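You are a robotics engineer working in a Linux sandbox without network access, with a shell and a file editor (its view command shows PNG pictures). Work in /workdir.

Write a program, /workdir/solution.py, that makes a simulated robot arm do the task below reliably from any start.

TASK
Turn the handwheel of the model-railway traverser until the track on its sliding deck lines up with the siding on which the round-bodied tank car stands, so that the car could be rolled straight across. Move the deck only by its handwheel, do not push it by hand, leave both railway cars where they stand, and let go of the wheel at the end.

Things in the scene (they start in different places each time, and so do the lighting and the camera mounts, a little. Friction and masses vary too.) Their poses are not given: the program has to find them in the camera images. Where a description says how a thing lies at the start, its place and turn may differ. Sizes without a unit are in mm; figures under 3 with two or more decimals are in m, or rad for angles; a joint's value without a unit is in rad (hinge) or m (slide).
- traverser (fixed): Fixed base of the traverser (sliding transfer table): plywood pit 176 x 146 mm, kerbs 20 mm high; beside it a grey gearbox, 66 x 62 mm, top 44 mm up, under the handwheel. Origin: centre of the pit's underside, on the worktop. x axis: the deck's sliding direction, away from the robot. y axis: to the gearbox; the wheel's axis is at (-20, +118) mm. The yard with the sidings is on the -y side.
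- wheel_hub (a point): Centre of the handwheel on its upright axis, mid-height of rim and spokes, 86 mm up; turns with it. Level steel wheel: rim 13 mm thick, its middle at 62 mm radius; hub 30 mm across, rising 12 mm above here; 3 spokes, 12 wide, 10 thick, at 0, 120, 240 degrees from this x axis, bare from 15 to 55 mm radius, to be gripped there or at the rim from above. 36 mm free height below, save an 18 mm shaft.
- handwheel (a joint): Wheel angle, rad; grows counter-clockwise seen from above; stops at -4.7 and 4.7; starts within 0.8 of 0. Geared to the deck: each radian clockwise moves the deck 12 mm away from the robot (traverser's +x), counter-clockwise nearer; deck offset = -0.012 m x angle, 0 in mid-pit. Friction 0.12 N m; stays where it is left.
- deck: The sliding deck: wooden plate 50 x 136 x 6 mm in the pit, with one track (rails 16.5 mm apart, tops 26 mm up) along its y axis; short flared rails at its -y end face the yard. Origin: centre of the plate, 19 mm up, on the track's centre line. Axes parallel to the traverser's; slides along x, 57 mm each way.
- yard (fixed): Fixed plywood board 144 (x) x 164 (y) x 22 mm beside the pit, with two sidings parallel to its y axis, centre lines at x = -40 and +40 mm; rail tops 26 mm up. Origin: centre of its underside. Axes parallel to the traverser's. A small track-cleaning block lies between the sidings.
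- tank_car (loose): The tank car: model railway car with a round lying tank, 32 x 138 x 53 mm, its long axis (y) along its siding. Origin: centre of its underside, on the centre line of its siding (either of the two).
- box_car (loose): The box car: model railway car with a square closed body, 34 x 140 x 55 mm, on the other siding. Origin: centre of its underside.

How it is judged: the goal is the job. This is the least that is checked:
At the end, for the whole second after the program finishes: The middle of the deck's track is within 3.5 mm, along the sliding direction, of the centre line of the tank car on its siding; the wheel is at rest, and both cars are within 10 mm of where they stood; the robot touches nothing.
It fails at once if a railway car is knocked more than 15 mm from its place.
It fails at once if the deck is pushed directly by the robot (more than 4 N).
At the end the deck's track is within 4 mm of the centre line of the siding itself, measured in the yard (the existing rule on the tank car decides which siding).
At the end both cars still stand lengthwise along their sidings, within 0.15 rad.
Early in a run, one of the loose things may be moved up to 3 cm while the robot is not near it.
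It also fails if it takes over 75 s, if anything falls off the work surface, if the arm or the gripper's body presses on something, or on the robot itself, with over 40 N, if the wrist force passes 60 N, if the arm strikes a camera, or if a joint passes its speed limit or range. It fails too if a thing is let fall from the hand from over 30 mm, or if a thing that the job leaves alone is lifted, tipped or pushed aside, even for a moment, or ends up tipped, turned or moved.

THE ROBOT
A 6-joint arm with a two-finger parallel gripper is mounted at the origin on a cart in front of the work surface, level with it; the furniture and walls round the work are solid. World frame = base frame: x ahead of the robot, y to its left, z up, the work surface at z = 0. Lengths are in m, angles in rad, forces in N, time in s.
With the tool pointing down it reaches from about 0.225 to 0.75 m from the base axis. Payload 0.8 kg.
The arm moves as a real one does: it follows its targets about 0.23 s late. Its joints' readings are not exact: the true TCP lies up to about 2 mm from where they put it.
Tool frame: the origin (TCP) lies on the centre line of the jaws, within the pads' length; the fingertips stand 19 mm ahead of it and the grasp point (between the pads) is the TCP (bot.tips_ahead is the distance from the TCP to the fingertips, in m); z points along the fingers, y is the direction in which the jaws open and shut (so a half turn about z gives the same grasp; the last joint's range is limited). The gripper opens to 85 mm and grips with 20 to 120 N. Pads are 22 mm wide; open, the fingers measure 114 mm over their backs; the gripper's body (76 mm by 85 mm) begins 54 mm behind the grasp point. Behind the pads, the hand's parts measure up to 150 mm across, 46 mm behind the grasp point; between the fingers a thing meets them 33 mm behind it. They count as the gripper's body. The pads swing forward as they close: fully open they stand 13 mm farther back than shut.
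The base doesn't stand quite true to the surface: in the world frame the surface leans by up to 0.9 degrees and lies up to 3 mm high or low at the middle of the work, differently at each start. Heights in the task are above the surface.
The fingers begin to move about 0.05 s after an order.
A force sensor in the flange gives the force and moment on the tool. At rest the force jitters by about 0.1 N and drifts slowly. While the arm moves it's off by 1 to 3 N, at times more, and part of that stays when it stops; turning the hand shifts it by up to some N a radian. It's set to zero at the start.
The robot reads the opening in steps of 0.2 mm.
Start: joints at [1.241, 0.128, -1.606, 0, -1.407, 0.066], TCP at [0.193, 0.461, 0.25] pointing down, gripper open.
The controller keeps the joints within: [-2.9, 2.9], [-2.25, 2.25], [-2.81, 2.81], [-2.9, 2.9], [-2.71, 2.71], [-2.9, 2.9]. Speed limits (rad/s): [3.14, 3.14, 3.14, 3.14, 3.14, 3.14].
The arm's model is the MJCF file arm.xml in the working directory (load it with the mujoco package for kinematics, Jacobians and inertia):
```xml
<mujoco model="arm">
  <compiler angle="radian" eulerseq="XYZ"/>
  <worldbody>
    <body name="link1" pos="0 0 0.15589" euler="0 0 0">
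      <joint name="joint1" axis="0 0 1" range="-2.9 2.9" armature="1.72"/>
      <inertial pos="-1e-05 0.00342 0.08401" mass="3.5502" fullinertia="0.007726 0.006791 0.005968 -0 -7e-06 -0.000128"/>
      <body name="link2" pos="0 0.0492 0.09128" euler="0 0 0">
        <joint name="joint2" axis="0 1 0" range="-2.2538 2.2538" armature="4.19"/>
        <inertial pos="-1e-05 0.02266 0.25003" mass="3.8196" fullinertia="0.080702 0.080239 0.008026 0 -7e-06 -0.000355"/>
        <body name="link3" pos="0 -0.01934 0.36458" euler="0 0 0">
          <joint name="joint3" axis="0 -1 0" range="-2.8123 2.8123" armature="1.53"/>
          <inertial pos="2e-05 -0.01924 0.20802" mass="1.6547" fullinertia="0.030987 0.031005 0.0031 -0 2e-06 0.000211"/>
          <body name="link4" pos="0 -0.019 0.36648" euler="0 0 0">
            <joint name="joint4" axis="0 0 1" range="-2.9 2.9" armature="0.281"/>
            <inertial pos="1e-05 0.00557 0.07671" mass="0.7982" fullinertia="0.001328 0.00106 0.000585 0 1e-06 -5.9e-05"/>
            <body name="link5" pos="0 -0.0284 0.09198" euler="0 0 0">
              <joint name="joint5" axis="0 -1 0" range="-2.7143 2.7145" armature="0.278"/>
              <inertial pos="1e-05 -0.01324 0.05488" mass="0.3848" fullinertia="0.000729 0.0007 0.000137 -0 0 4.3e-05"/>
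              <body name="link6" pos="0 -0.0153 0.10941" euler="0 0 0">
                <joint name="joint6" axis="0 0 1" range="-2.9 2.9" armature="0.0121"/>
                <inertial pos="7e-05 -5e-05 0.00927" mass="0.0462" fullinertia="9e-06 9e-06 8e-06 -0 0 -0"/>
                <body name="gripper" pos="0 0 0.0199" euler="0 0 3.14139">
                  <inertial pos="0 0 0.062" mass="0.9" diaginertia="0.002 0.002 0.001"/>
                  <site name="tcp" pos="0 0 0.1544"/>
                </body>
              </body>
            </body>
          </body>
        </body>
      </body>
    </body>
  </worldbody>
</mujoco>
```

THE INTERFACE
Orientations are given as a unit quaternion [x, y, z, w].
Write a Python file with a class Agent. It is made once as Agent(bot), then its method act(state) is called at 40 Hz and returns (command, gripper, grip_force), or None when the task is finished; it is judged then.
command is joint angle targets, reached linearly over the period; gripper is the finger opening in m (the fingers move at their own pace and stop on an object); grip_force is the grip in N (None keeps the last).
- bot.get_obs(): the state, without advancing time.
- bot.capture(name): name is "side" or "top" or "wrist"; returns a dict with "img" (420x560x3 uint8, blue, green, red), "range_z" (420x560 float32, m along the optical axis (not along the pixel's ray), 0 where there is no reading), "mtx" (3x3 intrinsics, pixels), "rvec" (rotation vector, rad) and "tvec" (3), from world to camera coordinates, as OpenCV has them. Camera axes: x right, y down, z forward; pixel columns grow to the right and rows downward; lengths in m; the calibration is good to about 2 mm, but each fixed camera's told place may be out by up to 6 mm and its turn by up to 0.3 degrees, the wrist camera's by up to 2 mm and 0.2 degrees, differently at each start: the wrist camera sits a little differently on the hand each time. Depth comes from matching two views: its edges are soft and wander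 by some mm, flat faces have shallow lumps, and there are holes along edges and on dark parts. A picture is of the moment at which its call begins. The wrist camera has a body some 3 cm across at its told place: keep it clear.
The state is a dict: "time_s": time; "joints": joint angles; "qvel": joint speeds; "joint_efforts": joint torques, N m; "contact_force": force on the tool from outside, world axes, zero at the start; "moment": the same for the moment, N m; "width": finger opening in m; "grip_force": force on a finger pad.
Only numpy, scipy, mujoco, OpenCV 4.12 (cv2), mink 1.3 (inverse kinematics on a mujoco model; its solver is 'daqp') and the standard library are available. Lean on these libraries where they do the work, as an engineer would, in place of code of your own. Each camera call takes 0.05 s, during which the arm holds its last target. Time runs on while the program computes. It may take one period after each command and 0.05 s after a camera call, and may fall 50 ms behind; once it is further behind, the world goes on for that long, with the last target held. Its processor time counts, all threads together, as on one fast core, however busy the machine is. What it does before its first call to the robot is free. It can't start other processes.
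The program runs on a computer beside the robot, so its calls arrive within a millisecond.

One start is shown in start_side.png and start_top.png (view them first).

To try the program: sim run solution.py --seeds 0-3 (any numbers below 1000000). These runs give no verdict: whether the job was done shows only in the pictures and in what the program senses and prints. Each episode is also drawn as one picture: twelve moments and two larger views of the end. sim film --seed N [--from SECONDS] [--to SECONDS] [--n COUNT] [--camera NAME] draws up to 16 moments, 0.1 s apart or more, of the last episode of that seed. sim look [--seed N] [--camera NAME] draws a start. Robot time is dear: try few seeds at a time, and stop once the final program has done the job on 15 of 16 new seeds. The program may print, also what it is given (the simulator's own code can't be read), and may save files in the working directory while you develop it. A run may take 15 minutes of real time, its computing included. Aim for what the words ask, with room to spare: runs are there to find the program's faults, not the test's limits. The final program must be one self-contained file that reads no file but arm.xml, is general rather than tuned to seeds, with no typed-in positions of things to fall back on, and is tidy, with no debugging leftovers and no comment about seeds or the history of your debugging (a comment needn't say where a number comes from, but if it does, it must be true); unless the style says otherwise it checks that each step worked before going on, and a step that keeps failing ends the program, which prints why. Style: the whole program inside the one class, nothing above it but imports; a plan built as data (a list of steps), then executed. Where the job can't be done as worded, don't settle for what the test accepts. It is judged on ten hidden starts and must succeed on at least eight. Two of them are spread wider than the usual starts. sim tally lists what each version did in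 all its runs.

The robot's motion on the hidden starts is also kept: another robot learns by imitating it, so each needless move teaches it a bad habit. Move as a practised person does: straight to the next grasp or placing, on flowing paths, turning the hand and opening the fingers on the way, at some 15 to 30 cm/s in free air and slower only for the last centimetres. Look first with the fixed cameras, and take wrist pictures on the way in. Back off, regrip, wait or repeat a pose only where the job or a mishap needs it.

View /workdir/start_side.png

View /workdir/start_top.png

```bash
cd /workdir; ls -la; cat arm.xml | head -5; sim --help; sim run --help; sim look --help; nproc
```

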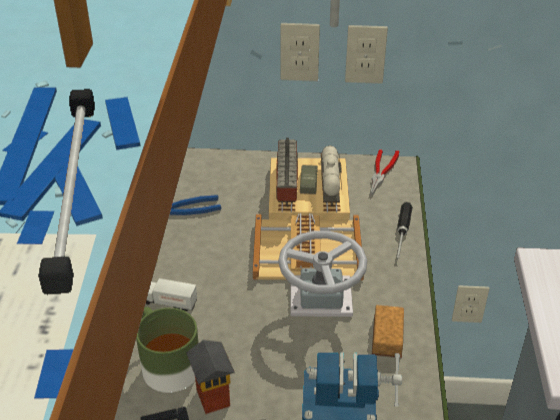

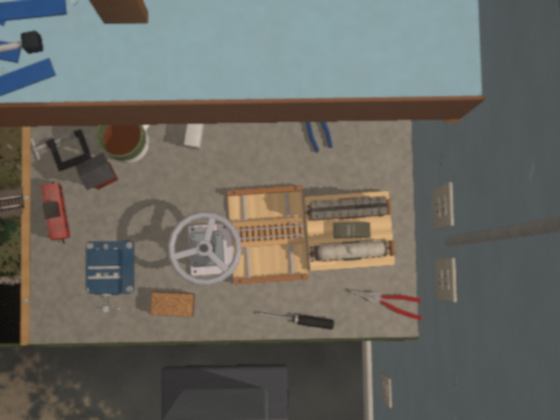

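```text
total 632
drwxr-xr-x  3 agent agent   4096 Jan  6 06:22 .
drwxr-xr-x 23 root  root    4096 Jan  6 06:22 ..
-rw-r--r--  1 agent agent   2066 Jan  1  1970 arm.xml
drwxr-xr-x  2 agent agent   4096 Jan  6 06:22 pics
-rw-r--r--  1 agent agent 373753 Jan  1  1970 start_side.png
-rw-r--r--  1 agent agent 253473 Jan  1  1970 start_top.png
<mujoco model="arm">
  <compiler angle="radian" eulerseq="XYZ"/>
  <worldbody>
    <body name="link1" pos="0 0 0.15589" euler="0 0 0">
      <joint name="joint1" axis="0 0 1" range="-2.9 2.9" armature="1.72"/>
usage: sim [-h] {run,look,film,tally} ...

positional arguments:
  {run,look,film,tally}

options:
  -h, --help            show this help message and exit
usage: sim run [-h] [--seeds SEEDS] [--film] program

positional arguments:
  program

options:
  -h, --help     show this help message and exit
  --seeds SEEDS
  --film
usage: sim look [-h] [--seed SEED] [--camera CAMERA]

options:
  -h, --help       show this help message and exit
  --seed SEED
  --camera CAMERA
4
```

```bash
cd /workdir; mkdir -p data; cat > grab.py <<'E'
import numpy as np, pickle, glob
class Agent:
    def __init__(s,bot): s.bot=bot
    def act(s,st):
        d={n:s.bot.capture(n) for n in ("top","side","wrist")}
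        d['st']=st
        n=len(glob.glob('/workdir/data/g*.pkl'))
        import os,time
        pickle.dump(d,open('/workdir/data/g%d_%d.pkl'%(time.time()*1000,os.getpid()),'wb'))
        print(st, s.bot.tips_ahead, [a for a in dir(s.bot) if a[0]!='_'])
        return None
E
sim run grab.py --seeds 0-7; ls data pics
```

```text
seed 0: ran (1.45 s)
  peaks (forces smoothed over 0.04 s; joint_speed as a share of its limit): {'wrist_N': 0.02, 'joint_speed': 0.0}
  printed:
    {'time_s': 0.0, 'joints': array([ 1.24070104e+00,  1.28620656e-01, -1.60730775e+00,  1.44386414e-04,
           -1.40698600e+00,  6.58972463e-02]), 'qvel': array([ 0.00115641, -0.00056711, -0.00267641, -0.00127815, -0.00209153,
           -0.00019053]), 'joint_efforts': array([  0.02219459, -15.5723658 ,  12.68566356,  -0.59302715,
            -0.03583417,   0.02536083]), 'contact_force': array([0., 0., 0.]), 'moment': array([-2.74281192e-05, -3.85922400e-04,  2.33448473e-04]), 'grip_force': 0.0, 'width': 0.085466} 0.019 ['IKError', 'capture', 'get_obs', 'tips_ahead']
seed 1: ran (1.45 s)
  peaks (forces smoothed over 0.04 s; joint_speed as a share of its limit): {'wrist_N': 0.03, 'joint_speed': 0.0}
  printed:
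    {'time_s': 0.0, 'joints': array([ 1.24071276e+00,  1.28230271e-01, -1.60731128e+00,  1.50164109e-04,
           -1.40699207e+00,  6.59008912e-02]), 'qvel': array([-0.0002957 ,  0.00026357, -0.00187344,  0.00016975,  0.00259344,
            0.00215753]), 'joint_efforts': array([ -0.13081913, -17.58058741,  12.76621333,  -0.60165015,
             0.05900862,   0.05907363]), 'contact_force': array([0., 0., 0.]), 'moment': array([0.00447306, 0.00298187, 0.0016855 ]), 'grip_force': 0.0, 'width': 0.085466} 0.019 ['IKError', 'capture', 'get_obs', 'tips_ahead']
seed 2: ran (1.45 s)
  peaks (forces smoothed over 0.04 s; joint_speed as a share of its limit): {'wrist_N': 0.02, 'joint_speed': 0.0}
  printed:
    {'time_s': 0.0, 'joints': array([ 1.24070102e+00,  1.28623213e-01, -1.60730754e+00,  1.42397465e-04,
           -1.40698568e+00,  6.59016789e-02]), 'qvel': array([-0.00080576, -0.0010516 ,  0.00138332,  0.0010923 ,  0.00209105,
           -0.00192005]), 'joint_efforts': array([  0.06283817, -15.76474042,  12.67098153,  -0.589911  ,
            -0.03701503,  -0.04567632]), 'contact_force': array([0., 0., 0.]), 'moment': array([-6.86665469e-05,  6.49837901e-04,  4.90038506e-04]), 'grip_force': 0.0, 'width': 0.085466} 0.019 ['IKError', 'capture', 'get_obs', 'tips_ahead']
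seed 3: ran (1.45 s)
  peaks (forces smoothed over 0.04 s; joint_speed as a share of its limit): {'wrist_N': 0.02, 'joint_speed': 0.0}
  printed:
    {'time_s': 0.0, 'joints': array([ 1.24068631e+00,  1.28622195e-01, -1.60730996e+00,  1.32559591e-04,
           -1.40698298e+00,  6.58997671e-02]), 'qvel': array([-0.0012738 ,  0.00122065,  0.00027777,  0.00097762, -0.00160693,
           -0.00107176]), 'joint_efforts': array([ 2.16098556e-01, -1.58246112e+01,  1.26637721e+01, -4.92607862e-01,
           -2.32123441e-03, -9.05826297e-03]), 'contact_force': array([0., 0., 0.]), 'moment': array([-0.00352139,  0.00055155,  0.00268445]), 'grip_force': 0.0, 'width': 0.085466} 0.019 ['IKError', 'capture', 'get_obs', 'tips_ahead']
seed 4: ran (1.45 s)
  peaks (forces smoothed over 0.04 s; joint_speed as a share of its limit): {'wrist_N': 0.02, 'joint_speed': 0.0}
  printed:
    {'time_s': 0.0, 'joints': array([ 1.24070951e+00,  1.28616599e-01, -1.60642819e+00,  1.49316336e-04,
           -1.40699281e+00,  6.58997076e-02]), 'qvel': array([-0.00016122,  0.00041964, -0.00112604, -0.00127817, -0.00132504,
            0.00069576]), 'joint_efforts': array([ -0.09463353, -15.51966447,  13.9023629 ,  -0.57936056,
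            -0.05988069,  -0.03465147]), 'contact_force': array([0., 0., 0.]), 'moment': array([ 0.00062467, -0.00116834,  0.00546724]), 'grip_force': 0.0, 'width': 0.085466} 0.019 ['IKError', 'capture', 'get_obs', 'tips_ahead']
seed 5: ran (1.45 s)
  peaks (forces smoothed over 0.04 s; joint_speed as a share of its limit): {'wrist_N': 0.02, 'joint_speed': 0.0}
  printed:
    {'time_s': 0.0, 'joints': array([ 1.24070343e+00,  1.28622328e-01, -1.60730801e+00,  1.43155413e-04,
           -1.40698282e+00,  6.58982690e-02]), 'qvel': array([ 0.00068983,  0.00281627, -0.00179707, -0.00221608,  0.00221918,
           -0.00015875]), 'joint_efforts': array([ 5.94821503e-03, -1.59558915e+01,  1.25871134e+01, -5.42407158e-01,
           -1.13512893e-01,  2.95451616e-02]), 'contact_force': array([0., 0., 0.]), 'moment': array([-0.00526162, -0.00185057, -0.00044889]), 'grip_force': 0.0, 'width': 0.085466} 0.019 ['IKError', 'capture', 'get_obs', 'tips_ahead']
seed 6: ran (1.45 s)
  peaks (forces smoothed over 0.04 s; joint_speed as a share of its limit): {'wrist_N': 0.01, 'joint_speed': 0.0}
  printed:
    {'time_s': 0.0, 'joints': array([ 1.24071029e+00,  1.28229126e-01, -1.60731004e+00,  1.50312797e-04,
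           -1.40699214e+00,  6.59015010e-02]), 'qvel': array([-0.00132981,  0.00205095,  0.0003588 , -0.00147505, -0.00116341,
            0.00060545]), 'joint_efforts': array([ -0.15637884, -17.76509493,  12.71309364,  -0.52639038,
             0.04810149,   0.02836401]), 'contact_force': array([0., 0., 0.]), 'moment': array([ 0.00065079, -0.00352116,  0.00242797]), 'grip_force': 0.0, 'width': 0.085466} 0.019 ['IKError', 'capture', 'get_obs', 'tips_ahead']
seed 7: ran (1.45 s)
  peaks (forces smoothed over 0.04 s; joint_speed as a share of its limit): {'wrist_N': 0.02, 'joint_speed': 0.0}
  printed:
    {'time_s': 0.0, 'joints': array([ 1.24069422e+00,  1.28230343e-01, -1.60642668e+00,  1.37003447e-04,
           -1.40698251e+00,  6.58986601e-02]), 'qvel': array([-9.96898444e-04, -8.95472040e-05,  3.47364665e-04,  3.75882891e-04,
            1.82403446e-03, -1.66070828e-03]), 'joint_efforts': array([  0.11389567, -17.97768257,  13.78506899,  -0.43775628,
            -0.08782287,  -0.08818686]), 'contact_force': array([0., 0., 0.]), 'moment': array([ 0.00414942, -0.00144631, -0.00383118]), 'grip_force': 0.0, 'width': 0.085466} 0.019 ['IKError', 'capture', 'get_obs', 'tips_ahead']
8 run
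data:
g1799216617311_890.pkl
g1799216617477_889.pkl
g1799216617668_888.pkl
g1799216617690_892.pkl
g1799216630311_928.pkl
g1799216630652_931.pkl
g1799216631242_925.pkl
g1799216631685_934.pkl

pics:
```

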